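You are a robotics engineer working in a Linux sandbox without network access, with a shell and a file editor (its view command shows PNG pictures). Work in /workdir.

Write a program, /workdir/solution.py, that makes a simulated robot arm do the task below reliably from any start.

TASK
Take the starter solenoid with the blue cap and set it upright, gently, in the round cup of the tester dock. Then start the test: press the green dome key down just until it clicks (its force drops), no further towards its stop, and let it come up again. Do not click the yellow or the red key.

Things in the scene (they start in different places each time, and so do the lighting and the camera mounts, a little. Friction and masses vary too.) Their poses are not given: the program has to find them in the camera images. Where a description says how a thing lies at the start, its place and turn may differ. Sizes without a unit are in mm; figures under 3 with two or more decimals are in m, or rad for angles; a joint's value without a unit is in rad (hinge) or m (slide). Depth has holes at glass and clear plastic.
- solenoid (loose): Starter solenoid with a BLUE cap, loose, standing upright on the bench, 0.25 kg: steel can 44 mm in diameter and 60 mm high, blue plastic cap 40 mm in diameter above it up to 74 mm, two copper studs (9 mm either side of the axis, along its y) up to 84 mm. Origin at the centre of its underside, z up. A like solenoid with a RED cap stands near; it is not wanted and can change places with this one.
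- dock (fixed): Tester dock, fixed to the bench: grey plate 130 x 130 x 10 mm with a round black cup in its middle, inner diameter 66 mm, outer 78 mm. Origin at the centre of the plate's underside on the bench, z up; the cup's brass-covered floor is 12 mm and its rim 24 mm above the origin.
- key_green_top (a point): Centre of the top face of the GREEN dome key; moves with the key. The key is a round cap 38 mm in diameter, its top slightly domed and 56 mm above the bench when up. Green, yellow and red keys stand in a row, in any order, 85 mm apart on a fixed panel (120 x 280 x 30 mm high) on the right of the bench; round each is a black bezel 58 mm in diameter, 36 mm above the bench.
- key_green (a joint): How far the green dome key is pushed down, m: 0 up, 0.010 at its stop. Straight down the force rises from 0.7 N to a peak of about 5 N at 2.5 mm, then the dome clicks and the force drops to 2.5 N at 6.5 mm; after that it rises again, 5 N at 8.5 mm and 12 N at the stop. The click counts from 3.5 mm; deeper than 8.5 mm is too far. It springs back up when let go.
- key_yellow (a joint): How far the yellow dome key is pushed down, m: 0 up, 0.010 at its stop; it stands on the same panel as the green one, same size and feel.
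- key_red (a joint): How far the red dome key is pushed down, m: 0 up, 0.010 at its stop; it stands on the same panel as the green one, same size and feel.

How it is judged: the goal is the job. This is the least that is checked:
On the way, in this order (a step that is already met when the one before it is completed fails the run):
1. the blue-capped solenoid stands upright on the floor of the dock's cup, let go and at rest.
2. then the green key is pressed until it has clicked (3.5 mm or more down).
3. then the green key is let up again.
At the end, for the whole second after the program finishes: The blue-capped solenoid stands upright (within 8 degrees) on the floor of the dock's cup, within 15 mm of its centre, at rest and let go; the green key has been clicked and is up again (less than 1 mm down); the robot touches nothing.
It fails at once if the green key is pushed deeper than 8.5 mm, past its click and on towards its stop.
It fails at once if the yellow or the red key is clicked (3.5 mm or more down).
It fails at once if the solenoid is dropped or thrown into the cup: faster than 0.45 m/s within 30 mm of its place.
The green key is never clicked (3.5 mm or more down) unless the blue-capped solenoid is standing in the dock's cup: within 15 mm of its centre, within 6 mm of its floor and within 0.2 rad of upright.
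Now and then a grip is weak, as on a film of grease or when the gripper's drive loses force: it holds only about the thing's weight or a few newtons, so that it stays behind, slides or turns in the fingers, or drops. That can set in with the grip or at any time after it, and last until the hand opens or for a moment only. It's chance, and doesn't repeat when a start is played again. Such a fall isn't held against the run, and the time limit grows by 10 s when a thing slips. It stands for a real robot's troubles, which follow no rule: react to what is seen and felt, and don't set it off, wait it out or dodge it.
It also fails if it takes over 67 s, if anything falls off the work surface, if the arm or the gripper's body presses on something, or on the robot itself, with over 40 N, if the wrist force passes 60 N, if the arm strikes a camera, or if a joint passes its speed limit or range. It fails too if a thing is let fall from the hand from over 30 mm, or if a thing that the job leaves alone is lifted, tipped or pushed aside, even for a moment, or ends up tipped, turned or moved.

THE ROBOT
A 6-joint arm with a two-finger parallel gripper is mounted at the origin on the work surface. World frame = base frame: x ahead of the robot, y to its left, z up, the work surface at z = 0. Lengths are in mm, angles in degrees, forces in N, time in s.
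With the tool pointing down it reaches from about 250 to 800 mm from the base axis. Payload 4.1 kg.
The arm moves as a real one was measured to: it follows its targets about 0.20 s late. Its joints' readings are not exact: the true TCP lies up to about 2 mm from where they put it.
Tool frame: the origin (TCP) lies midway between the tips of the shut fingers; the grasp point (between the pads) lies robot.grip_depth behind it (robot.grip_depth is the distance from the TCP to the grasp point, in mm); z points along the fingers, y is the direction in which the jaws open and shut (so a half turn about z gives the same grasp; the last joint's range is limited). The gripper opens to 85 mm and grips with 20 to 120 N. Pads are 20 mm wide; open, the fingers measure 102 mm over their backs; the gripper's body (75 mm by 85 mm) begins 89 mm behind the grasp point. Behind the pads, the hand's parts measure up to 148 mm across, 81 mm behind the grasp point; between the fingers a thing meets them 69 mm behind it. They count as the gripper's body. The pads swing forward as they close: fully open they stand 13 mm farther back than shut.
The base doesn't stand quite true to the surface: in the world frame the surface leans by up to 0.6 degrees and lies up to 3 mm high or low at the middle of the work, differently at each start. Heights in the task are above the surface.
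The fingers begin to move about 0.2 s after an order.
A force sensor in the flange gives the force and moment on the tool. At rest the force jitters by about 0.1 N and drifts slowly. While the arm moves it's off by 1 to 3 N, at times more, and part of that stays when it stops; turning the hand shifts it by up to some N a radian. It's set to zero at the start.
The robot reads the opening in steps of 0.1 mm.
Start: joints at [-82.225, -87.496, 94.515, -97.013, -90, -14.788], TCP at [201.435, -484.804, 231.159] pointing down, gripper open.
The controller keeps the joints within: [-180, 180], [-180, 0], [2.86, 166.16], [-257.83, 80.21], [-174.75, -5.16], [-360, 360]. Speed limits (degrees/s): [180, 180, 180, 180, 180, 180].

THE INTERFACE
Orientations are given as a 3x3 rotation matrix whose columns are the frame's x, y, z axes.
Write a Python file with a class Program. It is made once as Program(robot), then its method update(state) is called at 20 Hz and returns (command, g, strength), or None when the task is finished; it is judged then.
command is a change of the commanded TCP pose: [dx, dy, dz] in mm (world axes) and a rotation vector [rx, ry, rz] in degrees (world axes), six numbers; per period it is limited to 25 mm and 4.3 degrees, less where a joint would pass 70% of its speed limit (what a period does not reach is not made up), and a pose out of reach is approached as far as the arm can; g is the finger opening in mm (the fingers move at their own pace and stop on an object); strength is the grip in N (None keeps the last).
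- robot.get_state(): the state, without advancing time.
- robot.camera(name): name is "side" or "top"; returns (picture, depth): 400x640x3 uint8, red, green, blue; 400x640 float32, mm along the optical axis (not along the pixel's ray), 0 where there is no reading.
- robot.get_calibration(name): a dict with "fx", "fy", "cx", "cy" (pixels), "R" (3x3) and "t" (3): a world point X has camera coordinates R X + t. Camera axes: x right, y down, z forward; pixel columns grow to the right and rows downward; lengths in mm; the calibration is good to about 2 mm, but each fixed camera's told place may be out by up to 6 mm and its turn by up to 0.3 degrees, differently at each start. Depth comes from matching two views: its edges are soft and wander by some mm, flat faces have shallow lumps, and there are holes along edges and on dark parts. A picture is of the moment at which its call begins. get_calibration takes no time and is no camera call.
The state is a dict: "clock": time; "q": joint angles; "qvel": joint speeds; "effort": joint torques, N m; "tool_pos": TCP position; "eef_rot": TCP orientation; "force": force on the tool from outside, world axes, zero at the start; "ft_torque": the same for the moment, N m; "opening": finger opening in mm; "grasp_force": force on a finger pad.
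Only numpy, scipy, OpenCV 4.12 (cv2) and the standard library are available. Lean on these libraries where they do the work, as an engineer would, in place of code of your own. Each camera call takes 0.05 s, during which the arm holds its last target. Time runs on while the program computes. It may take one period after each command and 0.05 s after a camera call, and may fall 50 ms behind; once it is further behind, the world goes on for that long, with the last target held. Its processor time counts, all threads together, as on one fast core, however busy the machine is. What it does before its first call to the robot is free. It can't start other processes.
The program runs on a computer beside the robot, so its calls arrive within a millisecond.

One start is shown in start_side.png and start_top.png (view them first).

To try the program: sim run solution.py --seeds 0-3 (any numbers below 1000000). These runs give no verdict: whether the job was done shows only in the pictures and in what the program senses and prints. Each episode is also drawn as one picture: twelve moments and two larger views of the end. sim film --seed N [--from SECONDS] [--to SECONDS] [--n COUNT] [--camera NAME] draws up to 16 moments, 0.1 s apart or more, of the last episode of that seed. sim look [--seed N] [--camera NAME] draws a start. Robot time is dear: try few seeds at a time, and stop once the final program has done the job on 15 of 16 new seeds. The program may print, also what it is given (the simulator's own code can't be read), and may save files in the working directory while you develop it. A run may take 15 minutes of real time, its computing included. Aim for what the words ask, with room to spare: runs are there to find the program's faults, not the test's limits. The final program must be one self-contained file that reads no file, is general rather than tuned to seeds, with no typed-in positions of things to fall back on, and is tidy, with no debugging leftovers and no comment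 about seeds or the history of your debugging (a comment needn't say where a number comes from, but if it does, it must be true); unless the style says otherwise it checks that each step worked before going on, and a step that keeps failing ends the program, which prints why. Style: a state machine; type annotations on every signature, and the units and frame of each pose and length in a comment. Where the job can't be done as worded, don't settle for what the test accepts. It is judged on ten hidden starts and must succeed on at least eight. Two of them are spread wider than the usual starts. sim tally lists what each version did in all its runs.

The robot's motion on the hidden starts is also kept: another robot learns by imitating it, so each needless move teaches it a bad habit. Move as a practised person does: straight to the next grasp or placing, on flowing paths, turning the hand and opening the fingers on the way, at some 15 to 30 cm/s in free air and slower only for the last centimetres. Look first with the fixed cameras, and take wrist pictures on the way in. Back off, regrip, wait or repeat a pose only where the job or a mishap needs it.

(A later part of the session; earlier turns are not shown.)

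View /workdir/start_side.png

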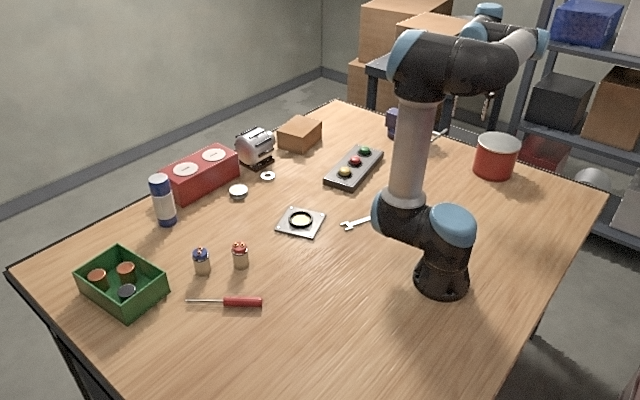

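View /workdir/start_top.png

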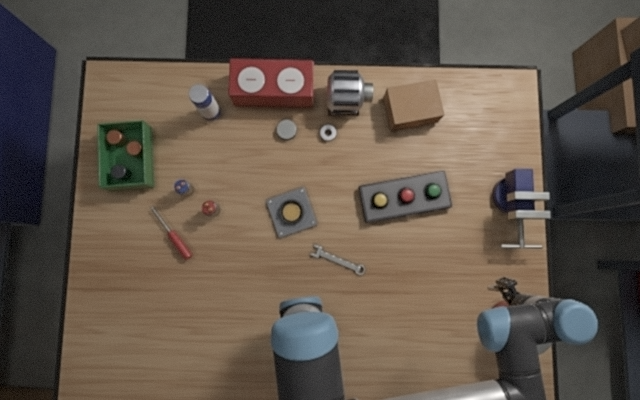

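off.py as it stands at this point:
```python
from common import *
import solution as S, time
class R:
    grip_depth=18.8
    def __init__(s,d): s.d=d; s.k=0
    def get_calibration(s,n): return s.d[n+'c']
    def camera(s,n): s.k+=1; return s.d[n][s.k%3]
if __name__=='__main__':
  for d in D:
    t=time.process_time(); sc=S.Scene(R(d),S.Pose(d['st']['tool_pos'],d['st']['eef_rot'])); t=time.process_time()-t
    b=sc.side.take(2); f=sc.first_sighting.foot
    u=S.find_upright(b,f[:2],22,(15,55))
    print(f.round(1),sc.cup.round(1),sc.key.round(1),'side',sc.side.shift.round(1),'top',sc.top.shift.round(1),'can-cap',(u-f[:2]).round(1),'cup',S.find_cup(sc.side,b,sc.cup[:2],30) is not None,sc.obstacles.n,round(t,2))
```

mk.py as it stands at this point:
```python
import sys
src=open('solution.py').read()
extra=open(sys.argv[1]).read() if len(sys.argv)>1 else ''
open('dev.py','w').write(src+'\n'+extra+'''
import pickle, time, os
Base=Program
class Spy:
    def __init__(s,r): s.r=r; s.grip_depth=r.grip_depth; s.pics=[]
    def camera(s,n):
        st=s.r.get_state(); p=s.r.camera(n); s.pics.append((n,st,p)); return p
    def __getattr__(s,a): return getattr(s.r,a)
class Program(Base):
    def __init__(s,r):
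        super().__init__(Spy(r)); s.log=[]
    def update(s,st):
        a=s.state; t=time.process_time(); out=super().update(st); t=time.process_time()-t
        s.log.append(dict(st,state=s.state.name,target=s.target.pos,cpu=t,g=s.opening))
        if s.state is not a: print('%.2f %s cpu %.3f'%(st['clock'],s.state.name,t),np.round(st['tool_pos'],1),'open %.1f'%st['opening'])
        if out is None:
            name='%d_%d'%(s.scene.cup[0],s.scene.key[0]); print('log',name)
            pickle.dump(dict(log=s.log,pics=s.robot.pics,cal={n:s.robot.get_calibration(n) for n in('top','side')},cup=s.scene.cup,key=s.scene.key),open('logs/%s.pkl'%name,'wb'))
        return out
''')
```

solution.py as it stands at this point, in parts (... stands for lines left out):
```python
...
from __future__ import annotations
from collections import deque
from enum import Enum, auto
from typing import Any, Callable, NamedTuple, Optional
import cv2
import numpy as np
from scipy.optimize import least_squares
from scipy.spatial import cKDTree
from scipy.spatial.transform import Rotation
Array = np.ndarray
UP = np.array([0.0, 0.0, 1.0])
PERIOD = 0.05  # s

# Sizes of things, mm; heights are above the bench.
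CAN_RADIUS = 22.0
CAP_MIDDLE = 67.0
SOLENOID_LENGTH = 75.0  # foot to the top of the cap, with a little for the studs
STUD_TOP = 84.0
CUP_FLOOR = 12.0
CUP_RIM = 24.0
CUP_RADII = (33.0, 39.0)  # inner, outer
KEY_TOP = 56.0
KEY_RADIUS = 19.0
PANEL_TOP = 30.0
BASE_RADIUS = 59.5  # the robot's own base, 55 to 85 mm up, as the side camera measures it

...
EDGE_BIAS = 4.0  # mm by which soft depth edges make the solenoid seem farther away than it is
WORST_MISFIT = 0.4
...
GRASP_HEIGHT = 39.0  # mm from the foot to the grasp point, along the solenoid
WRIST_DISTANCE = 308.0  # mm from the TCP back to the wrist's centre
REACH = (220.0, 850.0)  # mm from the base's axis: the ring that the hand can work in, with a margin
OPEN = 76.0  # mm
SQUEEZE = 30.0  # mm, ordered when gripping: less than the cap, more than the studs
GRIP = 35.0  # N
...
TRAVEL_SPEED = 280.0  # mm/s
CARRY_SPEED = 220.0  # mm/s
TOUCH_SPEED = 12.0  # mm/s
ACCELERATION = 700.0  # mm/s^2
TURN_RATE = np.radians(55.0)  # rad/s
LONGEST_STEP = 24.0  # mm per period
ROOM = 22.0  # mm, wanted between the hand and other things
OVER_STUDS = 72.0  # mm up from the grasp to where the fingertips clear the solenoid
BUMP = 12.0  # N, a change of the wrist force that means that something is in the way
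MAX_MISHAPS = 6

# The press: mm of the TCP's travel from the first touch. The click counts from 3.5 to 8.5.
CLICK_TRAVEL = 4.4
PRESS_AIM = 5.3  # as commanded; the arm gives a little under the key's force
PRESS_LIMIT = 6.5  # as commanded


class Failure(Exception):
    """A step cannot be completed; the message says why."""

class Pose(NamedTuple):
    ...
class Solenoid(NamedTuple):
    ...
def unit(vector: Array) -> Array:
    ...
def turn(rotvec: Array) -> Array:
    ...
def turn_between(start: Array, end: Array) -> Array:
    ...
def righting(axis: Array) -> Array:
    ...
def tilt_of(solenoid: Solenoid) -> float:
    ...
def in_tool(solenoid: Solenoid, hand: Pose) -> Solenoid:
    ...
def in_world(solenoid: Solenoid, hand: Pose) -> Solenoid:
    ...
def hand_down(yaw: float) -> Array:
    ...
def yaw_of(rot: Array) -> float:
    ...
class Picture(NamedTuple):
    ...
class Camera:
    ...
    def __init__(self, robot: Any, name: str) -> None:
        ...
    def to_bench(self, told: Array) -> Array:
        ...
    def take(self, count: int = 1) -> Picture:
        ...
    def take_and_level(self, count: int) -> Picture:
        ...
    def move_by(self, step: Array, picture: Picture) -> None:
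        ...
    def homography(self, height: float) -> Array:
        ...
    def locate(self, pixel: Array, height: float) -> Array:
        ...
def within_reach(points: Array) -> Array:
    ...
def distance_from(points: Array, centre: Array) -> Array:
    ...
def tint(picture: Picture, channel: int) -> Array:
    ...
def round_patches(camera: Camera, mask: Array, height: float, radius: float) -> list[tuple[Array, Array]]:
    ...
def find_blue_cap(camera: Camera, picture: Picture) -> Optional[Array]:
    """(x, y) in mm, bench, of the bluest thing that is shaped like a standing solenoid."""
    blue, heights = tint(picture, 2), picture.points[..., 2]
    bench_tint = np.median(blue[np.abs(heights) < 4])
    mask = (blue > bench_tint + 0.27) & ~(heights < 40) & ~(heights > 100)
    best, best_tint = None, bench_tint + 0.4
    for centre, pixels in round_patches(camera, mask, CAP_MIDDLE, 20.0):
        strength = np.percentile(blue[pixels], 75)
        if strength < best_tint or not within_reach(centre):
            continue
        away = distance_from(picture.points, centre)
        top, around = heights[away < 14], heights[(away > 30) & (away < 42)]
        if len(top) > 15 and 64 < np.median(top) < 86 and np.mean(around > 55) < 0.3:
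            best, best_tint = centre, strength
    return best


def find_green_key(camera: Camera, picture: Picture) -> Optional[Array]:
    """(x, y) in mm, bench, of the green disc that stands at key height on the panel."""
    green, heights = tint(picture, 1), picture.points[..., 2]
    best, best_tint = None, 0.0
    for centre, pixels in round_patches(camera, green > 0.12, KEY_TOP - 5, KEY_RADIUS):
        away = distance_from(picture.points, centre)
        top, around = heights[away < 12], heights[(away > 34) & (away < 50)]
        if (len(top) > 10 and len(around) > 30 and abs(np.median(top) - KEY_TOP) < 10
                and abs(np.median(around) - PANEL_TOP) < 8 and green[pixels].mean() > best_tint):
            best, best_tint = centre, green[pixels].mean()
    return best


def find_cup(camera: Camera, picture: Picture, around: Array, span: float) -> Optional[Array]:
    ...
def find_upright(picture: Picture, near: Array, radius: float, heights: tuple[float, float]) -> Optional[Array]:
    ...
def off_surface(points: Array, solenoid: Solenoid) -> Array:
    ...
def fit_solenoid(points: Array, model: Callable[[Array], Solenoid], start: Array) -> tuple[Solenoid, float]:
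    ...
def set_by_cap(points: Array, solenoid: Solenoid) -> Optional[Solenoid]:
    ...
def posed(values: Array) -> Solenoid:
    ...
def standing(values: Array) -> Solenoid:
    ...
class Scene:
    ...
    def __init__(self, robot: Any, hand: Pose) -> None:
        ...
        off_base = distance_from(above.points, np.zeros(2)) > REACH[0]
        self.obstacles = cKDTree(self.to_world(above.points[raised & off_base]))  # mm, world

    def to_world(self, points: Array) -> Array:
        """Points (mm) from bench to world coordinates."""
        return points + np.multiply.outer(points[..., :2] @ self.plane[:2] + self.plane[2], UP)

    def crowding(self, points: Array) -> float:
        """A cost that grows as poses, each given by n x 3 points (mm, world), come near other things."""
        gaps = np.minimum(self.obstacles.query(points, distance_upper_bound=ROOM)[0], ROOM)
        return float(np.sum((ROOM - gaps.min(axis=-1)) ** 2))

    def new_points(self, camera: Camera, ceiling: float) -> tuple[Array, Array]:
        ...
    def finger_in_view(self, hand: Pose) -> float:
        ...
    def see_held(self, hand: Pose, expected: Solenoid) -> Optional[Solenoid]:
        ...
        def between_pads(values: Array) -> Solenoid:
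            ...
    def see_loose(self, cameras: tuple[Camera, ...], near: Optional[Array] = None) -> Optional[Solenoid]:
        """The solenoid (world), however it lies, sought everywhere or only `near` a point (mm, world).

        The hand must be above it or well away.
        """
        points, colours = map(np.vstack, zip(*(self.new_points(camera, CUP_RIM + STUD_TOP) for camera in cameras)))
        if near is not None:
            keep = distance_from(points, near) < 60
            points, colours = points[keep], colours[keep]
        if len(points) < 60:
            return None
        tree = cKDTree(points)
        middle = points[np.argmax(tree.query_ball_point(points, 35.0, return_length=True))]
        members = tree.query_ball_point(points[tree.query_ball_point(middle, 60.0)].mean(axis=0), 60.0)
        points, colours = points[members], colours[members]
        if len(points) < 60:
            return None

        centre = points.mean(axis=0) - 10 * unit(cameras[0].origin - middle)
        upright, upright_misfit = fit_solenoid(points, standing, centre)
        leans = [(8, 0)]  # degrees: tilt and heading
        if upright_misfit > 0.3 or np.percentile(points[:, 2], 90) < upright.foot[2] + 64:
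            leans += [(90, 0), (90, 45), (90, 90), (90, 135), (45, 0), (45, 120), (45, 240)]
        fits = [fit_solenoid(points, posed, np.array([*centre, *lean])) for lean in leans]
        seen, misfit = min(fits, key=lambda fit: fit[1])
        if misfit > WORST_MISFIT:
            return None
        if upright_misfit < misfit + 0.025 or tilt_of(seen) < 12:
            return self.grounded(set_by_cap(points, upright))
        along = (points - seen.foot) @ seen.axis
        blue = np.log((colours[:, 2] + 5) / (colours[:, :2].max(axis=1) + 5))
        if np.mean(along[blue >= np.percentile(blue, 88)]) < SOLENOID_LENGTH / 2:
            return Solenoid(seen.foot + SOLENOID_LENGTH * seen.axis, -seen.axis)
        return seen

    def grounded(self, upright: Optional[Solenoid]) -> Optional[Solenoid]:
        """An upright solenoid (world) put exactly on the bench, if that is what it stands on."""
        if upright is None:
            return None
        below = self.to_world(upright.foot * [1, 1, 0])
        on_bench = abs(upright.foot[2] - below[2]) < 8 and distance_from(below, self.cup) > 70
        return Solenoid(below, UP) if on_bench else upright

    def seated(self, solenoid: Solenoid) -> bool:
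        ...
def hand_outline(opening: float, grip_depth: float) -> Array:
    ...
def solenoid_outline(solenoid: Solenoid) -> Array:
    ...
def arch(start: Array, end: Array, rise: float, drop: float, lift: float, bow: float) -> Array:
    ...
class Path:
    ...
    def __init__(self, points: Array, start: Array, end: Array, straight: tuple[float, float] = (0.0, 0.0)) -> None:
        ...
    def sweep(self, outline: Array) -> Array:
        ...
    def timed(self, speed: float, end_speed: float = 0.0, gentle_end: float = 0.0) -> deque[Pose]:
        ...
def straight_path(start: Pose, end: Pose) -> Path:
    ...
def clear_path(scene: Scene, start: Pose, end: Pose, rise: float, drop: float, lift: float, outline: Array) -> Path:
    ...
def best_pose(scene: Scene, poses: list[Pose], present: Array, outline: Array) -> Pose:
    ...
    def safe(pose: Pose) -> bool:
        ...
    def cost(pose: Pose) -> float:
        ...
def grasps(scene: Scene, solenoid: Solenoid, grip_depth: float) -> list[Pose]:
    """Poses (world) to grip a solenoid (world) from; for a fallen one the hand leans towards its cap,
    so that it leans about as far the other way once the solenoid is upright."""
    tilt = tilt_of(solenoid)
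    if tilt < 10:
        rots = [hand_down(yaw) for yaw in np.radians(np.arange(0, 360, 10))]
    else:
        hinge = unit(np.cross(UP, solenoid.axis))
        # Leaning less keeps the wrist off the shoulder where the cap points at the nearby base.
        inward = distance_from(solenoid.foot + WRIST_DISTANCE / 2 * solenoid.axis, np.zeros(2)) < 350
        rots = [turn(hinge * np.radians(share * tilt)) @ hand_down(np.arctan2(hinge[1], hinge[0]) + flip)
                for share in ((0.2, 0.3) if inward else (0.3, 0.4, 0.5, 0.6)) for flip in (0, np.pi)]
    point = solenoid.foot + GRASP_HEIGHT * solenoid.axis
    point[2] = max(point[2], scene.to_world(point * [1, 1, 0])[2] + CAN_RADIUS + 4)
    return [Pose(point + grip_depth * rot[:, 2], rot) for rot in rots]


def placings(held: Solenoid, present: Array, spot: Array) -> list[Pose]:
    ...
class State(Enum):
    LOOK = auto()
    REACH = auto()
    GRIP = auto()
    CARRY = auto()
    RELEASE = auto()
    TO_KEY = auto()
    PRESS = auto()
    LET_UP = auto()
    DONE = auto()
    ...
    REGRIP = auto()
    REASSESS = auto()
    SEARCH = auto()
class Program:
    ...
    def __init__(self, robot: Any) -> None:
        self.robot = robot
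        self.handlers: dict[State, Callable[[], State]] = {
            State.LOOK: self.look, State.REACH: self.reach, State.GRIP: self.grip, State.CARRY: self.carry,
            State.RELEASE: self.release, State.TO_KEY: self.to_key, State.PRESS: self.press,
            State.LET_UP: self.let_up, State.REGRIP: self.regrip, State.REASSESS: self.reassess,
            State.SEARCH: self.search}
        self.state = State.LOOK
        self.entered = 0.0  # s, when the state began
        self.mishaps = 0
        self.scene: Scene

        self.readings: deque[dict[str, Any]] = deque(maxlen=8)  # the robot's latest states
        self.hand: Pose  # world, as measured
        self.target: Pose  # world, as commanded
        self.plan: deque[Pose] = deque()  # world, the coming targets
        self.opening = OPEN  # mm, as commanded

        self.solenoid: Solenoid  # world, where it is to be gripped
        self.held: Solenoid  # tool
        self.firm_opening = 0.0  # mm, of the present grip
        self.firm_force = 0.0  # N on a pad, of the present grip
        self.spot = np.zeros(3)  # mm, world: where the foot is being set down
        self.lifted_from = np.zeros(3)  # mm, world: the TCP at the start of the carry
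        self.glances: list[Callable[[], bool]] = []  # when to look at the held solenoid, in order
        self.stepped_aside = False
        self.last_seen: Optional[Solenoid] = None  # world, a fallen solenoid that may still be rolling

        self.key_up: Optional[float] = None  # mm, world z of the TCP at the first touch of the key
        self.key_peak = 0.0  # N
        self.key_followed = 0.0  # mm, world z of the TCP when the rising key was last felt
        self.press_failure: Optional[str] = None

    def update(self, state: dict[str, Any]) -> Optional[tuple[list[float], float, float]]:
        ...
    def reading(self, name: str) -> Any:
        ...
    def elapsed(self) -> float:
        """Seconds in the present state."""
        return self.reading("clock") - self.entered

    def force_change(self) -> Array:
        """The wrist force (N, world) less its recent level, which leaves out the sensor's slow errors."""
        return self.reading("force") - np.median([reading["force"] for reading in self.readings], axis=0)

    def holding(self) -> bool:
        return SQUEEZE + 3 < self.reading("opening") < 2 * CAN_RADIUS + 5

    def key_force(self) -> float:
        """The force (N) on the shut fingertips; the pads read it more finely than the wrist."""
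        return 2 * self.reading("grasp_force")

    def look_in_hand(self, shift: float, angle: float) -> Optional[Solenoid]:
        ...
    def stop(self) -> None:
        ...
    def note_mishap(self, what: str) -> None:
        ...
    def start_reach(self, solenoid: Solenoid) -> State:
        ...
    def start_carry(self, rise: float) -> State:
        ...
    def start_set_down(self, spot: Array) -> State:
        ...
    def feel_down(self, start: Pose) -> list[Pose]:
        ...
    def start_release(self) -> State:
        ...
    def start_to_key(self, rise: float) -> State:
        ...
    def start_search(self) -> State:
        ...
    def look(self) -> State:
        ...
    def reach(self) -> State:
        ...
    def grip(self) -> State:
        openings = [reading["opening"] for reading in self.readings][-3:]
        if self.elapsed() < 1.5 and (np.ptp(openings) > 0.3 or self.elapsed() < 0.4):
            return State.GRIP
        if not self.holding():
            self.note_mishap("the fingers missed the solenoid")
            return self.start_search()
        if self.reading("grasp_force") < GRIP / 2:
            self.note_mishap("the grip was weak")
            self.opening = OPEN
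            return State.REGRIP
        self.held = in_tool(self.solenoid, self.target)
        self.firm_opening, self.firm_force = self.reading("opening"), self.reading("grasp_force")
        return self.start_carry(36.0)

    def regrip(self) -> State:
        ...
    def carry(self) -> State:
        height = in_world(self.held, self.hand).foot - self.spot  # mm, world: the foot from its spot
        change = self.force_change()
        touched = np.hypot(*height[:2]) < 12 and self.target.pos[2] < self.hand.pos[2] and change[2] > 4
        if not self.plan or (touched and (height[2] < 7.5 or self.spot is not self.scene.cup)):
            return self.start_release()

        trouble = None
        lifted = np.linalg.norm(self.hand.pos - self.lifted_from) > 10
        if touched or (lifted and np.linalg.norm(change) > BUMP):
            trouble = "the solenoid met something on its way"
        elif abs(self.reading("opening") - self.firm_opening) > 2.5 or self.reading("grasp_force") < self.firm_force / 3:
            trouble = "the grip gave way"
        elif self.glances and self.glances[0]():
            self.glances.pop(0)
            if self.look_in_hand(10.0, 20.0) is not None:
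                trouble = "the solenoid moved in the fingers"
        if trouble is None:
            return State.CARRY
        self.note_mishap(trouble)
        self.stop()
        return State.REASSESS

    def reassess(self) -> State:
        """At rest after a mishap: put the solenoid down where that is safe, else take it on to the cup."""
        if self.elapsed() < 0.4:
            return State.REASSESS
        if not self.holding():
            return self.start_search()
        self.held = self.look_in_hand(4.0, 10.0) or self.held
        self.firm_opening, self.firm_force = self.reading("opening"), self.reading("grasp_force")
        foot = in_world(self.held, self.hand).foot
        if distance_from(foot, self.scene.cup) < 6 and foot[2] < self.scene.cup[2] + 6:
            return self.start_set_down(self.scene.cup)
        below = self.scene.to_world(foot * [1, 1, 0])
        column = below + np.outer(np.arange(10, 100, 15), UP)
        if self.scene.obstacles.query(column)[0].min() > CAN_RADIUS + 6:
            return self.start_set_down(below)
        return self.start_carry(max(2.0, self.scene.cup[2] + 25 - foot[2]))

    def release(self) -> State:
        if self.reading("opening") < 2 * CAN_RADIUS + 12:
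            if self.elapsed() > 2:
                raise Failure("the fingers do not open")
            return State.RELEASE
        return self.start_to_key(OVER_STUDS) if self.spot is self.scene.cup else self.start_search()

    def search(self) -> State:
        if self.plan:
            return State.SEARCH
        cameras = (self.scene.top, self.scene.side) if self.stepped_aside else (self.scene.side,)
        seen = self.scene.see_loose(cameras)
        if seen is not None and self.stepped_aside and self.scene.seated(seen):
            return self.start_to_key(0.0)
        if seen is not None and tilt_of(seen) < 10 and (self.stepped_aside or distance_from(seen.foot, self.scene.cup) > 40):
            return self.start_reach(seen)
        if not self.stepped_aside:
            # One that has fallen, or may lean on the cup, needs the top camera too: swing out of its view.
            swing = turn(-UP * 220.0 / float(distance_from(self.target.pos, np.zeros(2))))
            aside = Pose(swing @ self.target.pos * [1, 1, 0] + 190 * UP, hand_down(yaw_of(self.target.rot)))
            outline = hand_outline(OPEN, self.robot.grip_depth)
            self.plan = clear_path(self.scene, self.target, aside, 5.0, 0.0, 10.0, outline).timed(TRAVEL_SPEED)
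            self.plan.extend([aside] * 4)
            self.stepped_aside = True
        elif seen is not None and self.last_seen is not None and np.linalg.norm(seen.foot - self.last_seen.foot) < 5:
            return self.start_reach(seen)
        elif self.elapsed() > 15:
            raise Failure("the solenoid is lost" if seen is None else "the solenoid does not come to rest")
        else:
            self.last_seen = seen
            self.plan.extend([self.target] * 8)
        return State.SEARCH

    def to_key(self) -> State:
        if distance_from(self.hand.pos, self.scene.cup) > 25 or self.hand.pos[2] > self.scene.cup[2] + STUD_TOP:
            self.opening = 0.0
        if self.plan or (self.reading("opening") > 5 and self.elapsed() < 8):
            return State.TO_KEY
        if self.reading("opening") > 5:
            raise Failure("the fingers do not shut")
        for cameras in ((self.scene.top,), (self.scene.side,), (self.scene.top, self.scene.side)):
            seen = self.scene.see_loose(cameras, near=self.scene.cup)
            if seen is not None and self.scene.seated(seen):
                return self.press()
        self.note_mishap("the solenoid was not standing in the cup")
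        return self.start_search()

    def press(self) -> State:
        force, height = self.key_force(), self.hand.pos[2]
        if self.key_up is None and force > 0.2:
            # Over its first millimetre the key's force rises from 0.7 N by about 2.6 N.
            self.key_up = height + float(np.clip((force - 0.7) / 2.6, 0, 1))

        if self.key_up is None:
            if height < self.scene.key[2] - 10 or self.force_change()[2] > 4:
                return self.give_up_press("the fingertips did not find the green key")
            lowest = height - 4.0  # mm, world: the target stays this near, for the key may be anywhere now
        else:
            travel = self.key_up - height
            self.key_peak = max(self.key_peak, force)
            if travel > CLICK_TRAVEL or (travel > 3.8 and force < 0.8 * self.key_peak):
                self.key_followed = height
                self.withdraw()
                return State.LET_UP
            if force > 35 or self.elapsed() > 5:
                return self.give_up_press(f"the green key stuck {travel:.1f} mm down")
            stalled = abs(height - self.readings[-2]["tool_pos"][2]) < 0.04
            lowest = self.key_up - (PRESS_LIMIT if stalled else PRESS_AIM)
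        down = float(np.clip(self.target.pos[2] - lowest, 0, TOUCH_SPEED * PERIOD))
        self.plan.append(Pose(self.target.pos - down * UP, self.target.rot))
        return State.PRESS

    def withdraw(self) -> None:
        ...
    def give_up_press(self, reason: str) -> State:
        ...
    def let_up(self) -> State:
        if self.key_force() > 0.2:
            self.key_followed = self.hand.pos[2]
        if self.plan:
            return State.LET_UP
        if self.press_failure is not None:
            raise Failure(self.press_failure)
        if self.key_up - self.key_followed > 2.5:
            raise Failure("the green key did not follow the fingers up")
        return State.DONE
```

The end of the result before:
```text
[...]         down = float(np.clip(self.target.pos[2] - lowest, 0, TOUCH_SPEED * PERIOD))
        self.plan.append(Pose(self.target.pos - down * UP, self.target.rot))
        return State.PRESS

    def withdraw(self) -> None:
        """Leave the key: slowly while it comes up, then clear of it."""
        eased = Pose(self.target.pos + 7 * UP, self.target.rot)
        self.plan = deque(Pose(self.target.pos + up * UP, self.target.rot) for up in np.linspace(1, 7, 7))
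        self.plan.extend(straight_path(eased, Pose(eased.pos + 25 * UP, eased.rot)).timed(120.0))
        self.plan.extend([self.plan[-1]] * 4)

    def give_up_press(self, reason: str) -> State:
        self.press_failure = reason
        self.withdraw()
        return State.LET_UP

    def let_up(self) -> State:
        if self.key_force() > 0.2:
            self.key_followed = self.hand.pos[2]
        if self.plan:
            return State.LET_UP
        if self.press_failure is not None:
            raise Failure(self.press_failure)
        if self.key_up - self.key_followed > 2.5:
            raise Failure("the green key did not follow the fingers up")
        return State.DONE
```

```bash
cd /workdir; python3 - <<'E'
s=open('solution.py').read()
def rep(a,b):
    global s
    assert s.count(a)==1,(s.count(a),a); s=s.replace(a,b)
rep("best, best_tint = None, bench_tint + 0.4","best, best_tint = None, bench_tint + 0.33")
rep('''    for centre, pixels in round_patches(camera, green > 0.12, KEY_TOP - 5, KEY_RADIUS):
''','''    patches = round_patches(camera, green > 0.12, KEY_TOP - 5, KEY_RADIUS)
    pale = round_patches(camera, (green > 0.03) & (heights > KEY_TOP - 12), KEY_TOP - 3, KEY_RADIUS)  # in glare
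    for centre, pixels in patches + pale:
''')
rep('''    best, best_tint = None, 0.0
    patches =''','''    vivid =''')
rep("in patches + pale:","in vivid + pale:")
rep('''                and abs(np.median(around) - PANEL_TOP) < 8 and green[pixels].mean() > best_tint):
            best, best_tint = centre, green[pixels].mean()
    return best
''','''                and abs(np.median(around) - PANEL_TOP) < 8):
            return centre
    return None
''')
rep("for centre, pixels in vivid + pale:","for centre, _ in vivid + pale:")
rep("CLICK_TRAVEL = 4.4\nPRESS_AIM = 5.3","CLICK_TRAVEL = 4.5\nPRESS_AIM = 5.5")
rep('''        if self.elapsed() < 1.5 and (np.ptp(openings) > 0.3 or self.elapsed() < 0.4):
''','''        settled = np.ptp(openings) < 0.3 and openings[-1] < OPEN - 10
        if not settled and self.elapsed() < 1.5:
''')
rep('''        height = in_world(self.held, self.hand).foot - self.spot  # mm, world: the foot from its spot
''','''        gap = in_world(self.held, self.hand).foot - self.spot  # mm, world
''')
rep("np.hypot(*height[:2]) < 12","np.hypot(*gap[:2]) < 12"); rep("(height[2] < 7.5","(gap[2] < 7.5")
rep('''        elif abs(self.reading("opening") - self.firm_opening) > 2.5 or self.reading("grasp_force") < self.firm_force / 3:
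''','''        elif (abs(self.reading("opening") - self.firm_opening) > 2.5
              or self.reading("grasp_force") < self.firm_force / 3):
''')
a=s.index("        foot = in_world(self.held, self.hand).foot\n        if distance_from(foot, self.scene.cup) < 6"); b=s.index("    def release(")
s=s[:a]+'''        solenoid = in_world(self.held, self.hand)
        foot, from_cup = solenoid.foot, distance_from(solenoid.foot, self.scene.cup)
        if tilt_of(solenoid) < 25:
            if from_cup < 6 and foot[2] < self.scene.cup[2] + 6:
                return self.start_set_down(self.scene.cup)
            below = self.scene.to_world(foot * [1, 1, 0])
            free = self.scene.obstacles.query(below + np.outer(np.arange(10, 100, 15), UP))[0].min() > CAN_RADIUS + 6
            if from_cup > 80 and (free or np.linalg.norm(below - self.solenoid.foot) < 8):
                return self.start_set_down(below)
        return self.start_carry(max(2.0, self.scene.cup[2] + 25 - foot[2]))

'''+s[b:]
rep('''        if seen is not None and self.stepped_aside and self.scene.seated(seen):
            return self.start_to_key(0.0)
        if seen is not None and tilt_of(seen) < 10 and (self.stepped_aside or distance_from(seen.foot, self.scene.cup) > 40):
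            return self.start_reach(seen)
''','''        upright = seen is not None and tilt_of(seen) < 10
        if upright and (self.stepped_aside or distance_from(seen.foot, self.scene.cup) > 40):
            return self.start_to_key(0.0) if self.scene.seated(seen) else self.start_reach(seen)
''')
rep('''            if height < self.scene.key[2] - 10 or self.force_change()[2] > 4:
''','''            if height < self.scene.key[2] - 10 or self.force_change()[2] > 6:
''')
rep('''        self.press_failure: Optional[str] = None
''','''        self.press_failure: Optional[str] = None  # why the present press was given up
        self.presses = 0
''')
rep('''                return self.press()
''','''                self.key_up, self.key_peak, self.press_failure = None, 0.0, None
                self.presses += 1
                return self.press()
''')
rep('''            raise Failure(self.press_failure)
''','''            if self.presses >= MAX_PRESSES:
                raise Failure(self.press_failure)
            self.note_mishap(self.press_failure)
            return self.start_to_key(0.0)
''')
rep("MAX_MISHAPS = 6\n","MAX_MISHAPS = 6\nMAX_PRESSES = 2\n")
rep('''    def holding(self) -> bool:
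''','''    def holding(self) -> bool:
        """Whether the fingers stand on something as wide as the can or the cap."""
''')
for name,doc in dict(look="Find everything from where the arm starts.",reach="Travel to the solenoid and down around it.",grip="Shut the fingers, and check their opening and force before lifting.",regrip="Open a weak grip in order to take a new one.",carry="Follow the plan until the foot touches down, watching for slips and knocks.",release="Let go, and leave as soon as the fingers are clear.",search="Find the solenoid again and wait until it lies still.",to_key="Travel to the key, shutting the fingers, and check that the solenoid stands in the cup.",press="Feel for the key, then push until its force drops or it is past its click by travel.",let_up="Rise from the key, checking that it follows the fingertips up.").items():
    rep("    def %s(self) -> State:\n"%name,'    def %s(self) -> State:\n        """%s"""\n'%(name,doc))
open('solution.py','w').write(s)
E
python3 off.py | cut -c1-70; awk 'length>120{print FNR}' solution.py; wc -l solution.py; python3 -m pyflakes solution.py 2>&1 | head
cat x_info.py > x_drop2.py; cat >> x_drop2.py <<'E'
P1=Program
class Program(P1):
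    n=0
    def update(s,st):
        out=super().update(st)
        if out and s.state is not State.LOOK and s.n<4:
            if s.n or (s.state is State.CARRY and distance_from(s.target.pos,s.scene.cup)<(2 if s.scene.cup[1]<140 else 22)):
                if not s.n: print('   INJECT',s.hand.pos)
                s.n+=1; return out[0],60,out[2]
        return out
E
python3 mk.py x_drop2.py; sim run dev.py --seeds 4,5,7,8 | grep -v "cpu"
```

```text
[560.3 446.7   2.5] [560.6  -8.6  11.2] [ 437.7 -293.7   53.4] side [1
[ 4.480e+02  4.094e+02 -1.000e-01] [555.  129.3  10.4] [ 463.9 -194.8 
[405.9 351.7   0.8] [535.9 195.3  12.3] [ 416.  -362.3   51. ] side [-
[5.556e+02 2.042e+02 3.000e-01] [570.2  50.9  12.7] [ 436.3 -258.2   5
[397.8 441.    0.7] [682.5  89.   10.9] [ 489.9 -245.3   56.1] side [-
[599.4 299.3   1. ] [403.3 229.5  12.2] [524.8 -92.4  53.1] side [-2.4
[354.7 292.8   0.8] [434.6 128.1  12. ] [ 636.  -136.7   55.2] side [-
[370.3 358.1   1.9] [593.3  57.9  13.3] [ 419.4 -203.7   58.4] side [-
[419.6 252.3   0. ] [474.1 151.1  12. ] [ 521.3 -163.1   56.6] side [3
[621.6 279.4  -2.5] [560.  122.   10.2] [ 472.4 -278.9   55.5] side [-
[494.  275.2  -1.4] [613.6   7.7  11.7] [ 514.7 -264.8   56.3] side [-
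[562.  307.9   1.2] [435.  179.4  13.3] [ 494.5 -197.9   54. ] side [ 
992 solution.py
seed 4: ran (16.18 s, 0.08 s of it while the program computed)
  peaks (forces smoothed over 0.04 s; joint_speed as a share of its limit): {'wrist_N': 18.03, 'joint_speed': 0.31}
  printed:
       held (array([0.7, 0. , 1.1]), 0)
       INJECT [661.5 115.7  70.1]
       held (array([0.9, 0. , 4. ]), 1)
    At 8.4 s the grip gave way.
       held (array([-1.6,  0. , 33.5]), 3)
       set down [-0.3  0.5 -5.5] left 56
       loose 1 (array([679.2,  87.1,  11.8]), array([-3.1, -2.3,  1. ]), 0, array([ 0.,  0., 10.]))
       KEY depth 4.62 force 15.8 touch 2.8 followed 0.2 cap-cup [array([-3.4,  2.8])]
    Done: the solenoid stands in the cup; the green key was pressed and is up again.
    log 682_489
seed 5: ran (16.07 s, 0.07 s of it while the program computed)
  peaks (forces smoothed over 0.04 s; joint_speed as a share of its limit): {'wrist_N': 19.79, 'joint_speed': 0.23}
  printed:
       held (array([ 3.6, -0. ,  2.1]), 1)
       INJECT [466.  251.5  77.3]
    At 6.8 s the grip gave way.
       held (array([-5.1, -0. , 37.9]), 5)
       held (array([0.1, 0. , 3.9]), 3)
       held (array([0.2, 0. , 0.9]), 2)
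       set down [ 0.1  0.  -0.9] left 70
       loose 1 (array([400. , 232.2,  15.5]), array([-4.1,  2.7,  3.3]), 0, array([ 0.,  0., 10.]))
       KEY depth 4.63 force 16.0 touch 0.8 followed 0.2 cap-cup [array([-4.5,  1.4])]
    Done: the solenoid stands in the cup; the green key was pressed and is up again.
    log 404_525
seed 7: ran (19.77 s, 0.07 s of it while the program computed)
  peaks (forces smoothed over 0.04 s; joint_speed as a share of its limit): {'wrist_N': 18.73, 'joint_speed': 0.32}
  printed:
    At 5.1 s the grip gave way.
       held (array([-0.8,  0. ,  7.6]), 4)
       set down [  0.   -0.  -13.1] left 0
       loose 1 (array([352.9, 292.1,   0.7]), array([-82.5, 163.3, -11.3]), 0, array([ 0.,  0., 10.]))
       held (array([ 0.1,  0. , -1. ]), 3)
       INJECT [416.7 167.1  75.2]
       held (array([-2.2,  0. ,  0.8]), 0)
    At 11.9 s the grip gave way.
       held (array([ 0.9,  0. , 32. ]), 4)
       set down [-0.5  0.9 -0.7] left 63
       loose 1 (array([440. , 132.1,  11.3]), array([ 4.6,  3.3, -0.7]), 0, array([ 0.,  0., 10.]))
       KEY depth 4.74 force 16.6 touch 1.4 followed 0.1 cap-cup [array([-0.2,  0.4])]
    Done: the solenoid stands in the cup; the green key was pressed and is up again.
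    log 435_637
seed 8: stopped at 11.82 s: the force at the wrist passed 60 N (11.82 s, 0.05 s of it while the program computed)
  peaks (forces smoothed over 0.04 s; joint_speed as a share of its limit): {'wrist_N': 61.1, 'joint_speed': 0.27}
  printed:
       held (array([ 1. ,  0. , -1.7]), 4)
       INJECT [441.4 213.1  74.2]
    At 6.0 s the grip gave way.
       loose 1 (array([459. , 170.8,  34.3]), array([-15.1,  19.5,  22.2]), 80, array([ 6.1, -7.7,  1.8]))
       loose 2 (array([457.3, 170.4,  32.5]), array([-16.8,  19.1,  20.5]), 78, array([ 6.2, -7.6,  2. ]))
       loose 2 (array([457.4, 172.8,  30.8]), array([-16.7,  21.6,  18.7]), 77, array([ 5.7, -7.9,  2.3]))
seed 4 drawn, picture: /workdir/pics/film_40_4.png
seed 5 drawn, picture: /workdir/pics/film_40_5.png
seed 7 drawn, picture: /workdir/pics/film_40_7.png
seed 8 drawn, picture: /workdir/pics/film_40_8.png
4 run
```

```bash
cd /workdir; sim film --seed 8 --from 10.6 --to 11.8 --n 9 --camera side
```

View /workdir/pics/film_40_8.png

```text
picture: /workdir/pics/part_2_8.png
```

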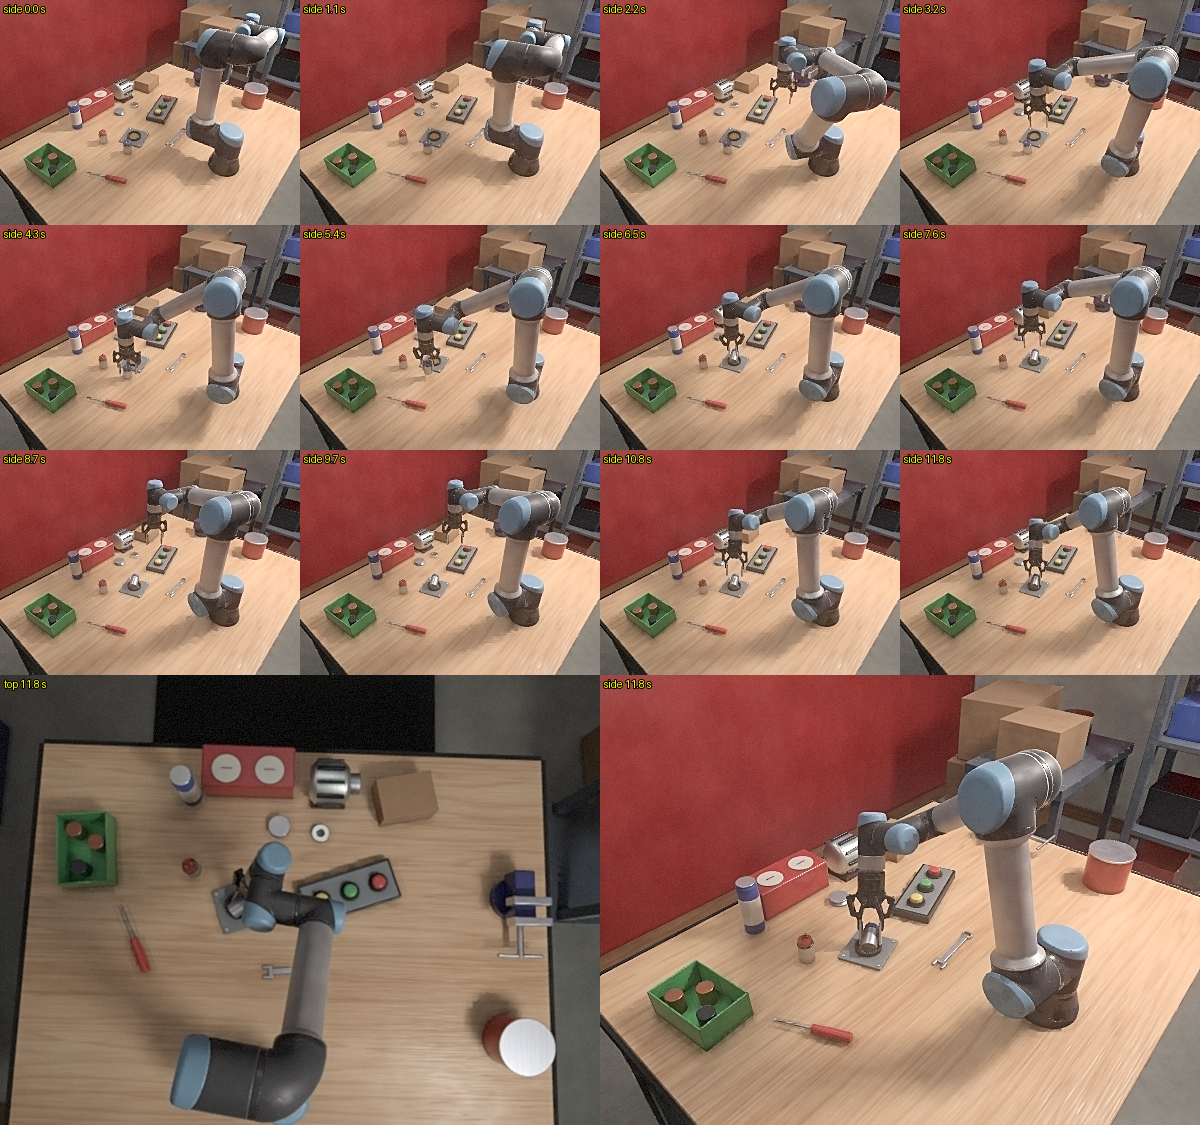

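```bash
cd /workdir; python3 - <<'E'
s=open('solution.py').read()
def rep(a,b):
    global s
    assert s.count(a)==1,(s.count(a),a); s=s.replace(a,b)
rep('''    point[2] = max(point[2], scene.to_world(point * [1, 1, 0])[2] + CAN_RADIUS + 4)
    return [Pose(point + grip_depth * rot[:, 2], rot) for rot in rots]
''','''    # mm, tool: where the fingertips pass as they shut. They must stay above the bench and the dock.
    tips = np.array([(x, y, -2.0) for x in (-11, 11) for y in (-46, -34, -22, 22, 34, 46)])
    poses = []
    for rot in rots:
        pos = point + grip_depth * rot[:, 2]
        swept = pos + tips @ rot.T
        poses.append(Pose(pos + max(0.0, np.max(scene.ground(swept) + 5 - swept[:, 2])) * UP, rot))
    return poses
''')
rep('''    def crowding(''','''    def ground(self, points: Array) -> Array:
        """The world z (mm) of the bench, the dock's plate or the cup's rim under or close by points (mm, world)."""
        away = distance_from(points, self.cup)
        heights = np.select([away < CUP_RADII[1] + 6, away < PLATE_CORNER + 6], [CUP_RIM, PLATE_TOP])
        return self.to_world(points * [1, 1, 0])[:, 2] + heights

    def crowding(''')
rep("CUP_FLOOR = 12.0\n","PLATE_TOP = 10.0\nPLATE_CORNER = 92.0  # from the cup's centre\nCUP_FLOOR = 12.0\n")
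rep("def grounded(","def on_bench("); rep("self.grounded(","self.on_bench(")
rep("        on_bench = abs(","        stands = abs("); rep("if on_bench else","if stands else")
open('solution.py','w').write(s)
E
python3 mk.py x_drop2.py; sim run dev.py --seeds 8,10,11 | grep -v "cpu 0.00"
```

```text
seed 8: ran (22.5 s, 0.15 s of it while the program computed)
  peaks (forces smoothed over 0.04 s; joint_speed as a share of its limit): {'wrist_N': 18.22, 'joint_speed': 0.38}
  printed:
    0.00 REACH cpu 0.366 [ 201.4 -484.8  231.2] open 85.3
    4.95 CARRY cpu 0.035 [420.2 252.8  20.7] open 42.2
       held (array([ 1.4,  0. , -3.4]), 4)
       INJECT [441.4 213.1  74.2]
    At 6.1 s the grip gave way.
       loose 1 (array([459.3, 170.1,  34.1]), array([-14.8,  18.8,  22.1]), 81, array([ 6.2, -7.7,  1.6]))
       loose 2 (array([457.6, 169.8,  32.9]), array([-16.5,  18.5,  20.9]), 80, array([ 6.1, -7.7,  1.7]))
       loose 2 (array([458.8, 171.7,  31.8]), array([-15.4,  20.4,  19.8]), 78, array([ 5.5, -8.1,  2. ]))
    9.45 REACH cpu 0.137 [492.6 -46.4 190. ] open 76.0
    12.05 CARRY cpu 0.029 [476.3 146.6  32.2] open 41.4
       held None
       held None
       set down [ 0.1 -0.1 -6.3] left 1
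    15.90 TO_KEY cpu 0.012 [478.5 146.8  35.6] open 62.2
       loose 1 (array([470. , 155.2,  14.4]), array([-4.2,  3.9,  2.3]), 0, array([ 0.,  0., 10.]))
    18.45 PRESS cpu 0.048 [ 521.3 -162.7   69.6] open 0.0
       KEY depth 4.62 force 16.2 touch -1.3 followed 0.2 cap-cup [array([-5.6,  1.5])]
    Done: the solenoid stands in the cup; the green key was pressed and is up again.
    log 474_521
seed 10: ran (16.27 s, 0.07 s of it while the program computed)
  peaks (forces smoothed over 0.04 s; joint_speed as a share of its limit): {'wrist_N': 55.95, 'joint_speed': 0.23}
  printed:
    0.00 REACH cpu 0.379 [ 201.4 -484.8  231.1] open 85.3
    5.22 CARRY cpu 0.041 [562.7 308.4  22.1] open 42.2
       held (array([3.4, 0. , 1. ]), 0)
       INJECT [486.8 231.7  78.2]
    At 6.7 s the grip gave way.
       held (array([-1.4,  0. , 39.6]), 6)
    7.07 CARRY cpu 0.090 [448.8 191.5  73.6] open 37.7
    At 7.3 s the grip gave way.
       held (array([1.1, 0. , 1.8]), 9)
    7.72 CARRY cpu 0.101 [450.  193.3  80.2] open 37.0
       held (array([1.4, 0. , 0.5]), 3)
       held (array([1.2, 0. , 2.9]), 2)
       set down [ 0.2 -0.1  3.4] left 80
       loose 1 (array([422.6, 172.3,  10.6]), array([-12. ,  -7.8,  -2.7]), 13, array([1.8, 1.4, 9.7]))
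       loose 1 (array([429.9, 172.5,  14.6]), array([-4.7, -7.7,  1.3]), 0, array([ 0.,  0., 10.]))
    12.47 PRESS cpu 0.112 [ 494.2 -196.5   67. ] open 0.0
       KEY depth 4.65 force 16.0 touch 2.4 followed 0.2 cap-cup [array([-7.5, -5.7])]
    Done: the solenoid stands in the cup; the green key was pressed and is up again.
    log 434_494
seed 11: ran (16.56 s, 0.06 s of it while the program computed)
  peaks (forces smoothed over 0.04 s; joint_speed as a share of its limit): {'wrist_N': 17.51, 'joint_speed': 0.25}
  printed:
    0.00 REACH cpu 0.373 [ 201.5 -484.8  231.2] open 85.3
    5.01 CARRY cpu 0.038 [495.1 276.2  19.4] open 42.1
       held (array([0.8, 0. , 0.3]), 1)
       INJECT [601.3  39.8  72.1]
       held (array([0.2, 0. , 4.7]), 3)
    At 7.2 s the grip gave way.
       held (array([-2.2,  0. , 31.6]), 6)
    7.56 CARRY cpu 0.077 [613.2  12.6  60.4] open 40.4
       held (array([ 0.9,  0. , -0.7]), 1)
       held (array([4.8, 0. , 2. ]), 3)
       set down [-0.2  0.1 -3.1] left 57
    10.01 TO_KEY cpu 0.012 [616.    7.1  60.2] open 61.4
       loose 1 (array([615.2,   6.1,  15.1]), array([ 0.4, -2.6,  3.4]), 0, array([ 0.,  0., 10.]))
    12.41 PRESS cpu 0.050 [ 516.2 -263.6   69.3] open 0.0
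       KEY depth 4.57 force 15.5 touch -2.4 followed 0.2 cap-cup [array([-4.1, -2.9])]
    Done: the solenoid stands in the cup; the green key was pressed and is up again.
    log 614_516
seed 8 drawn, picture: /workdir/pics/film_43_8.png
seed 10 drawn, picture: /workdir/pics/film_43_10.png
seed 11 drawn, picture: /workdir/pics/film_43_11.png
3 run
```

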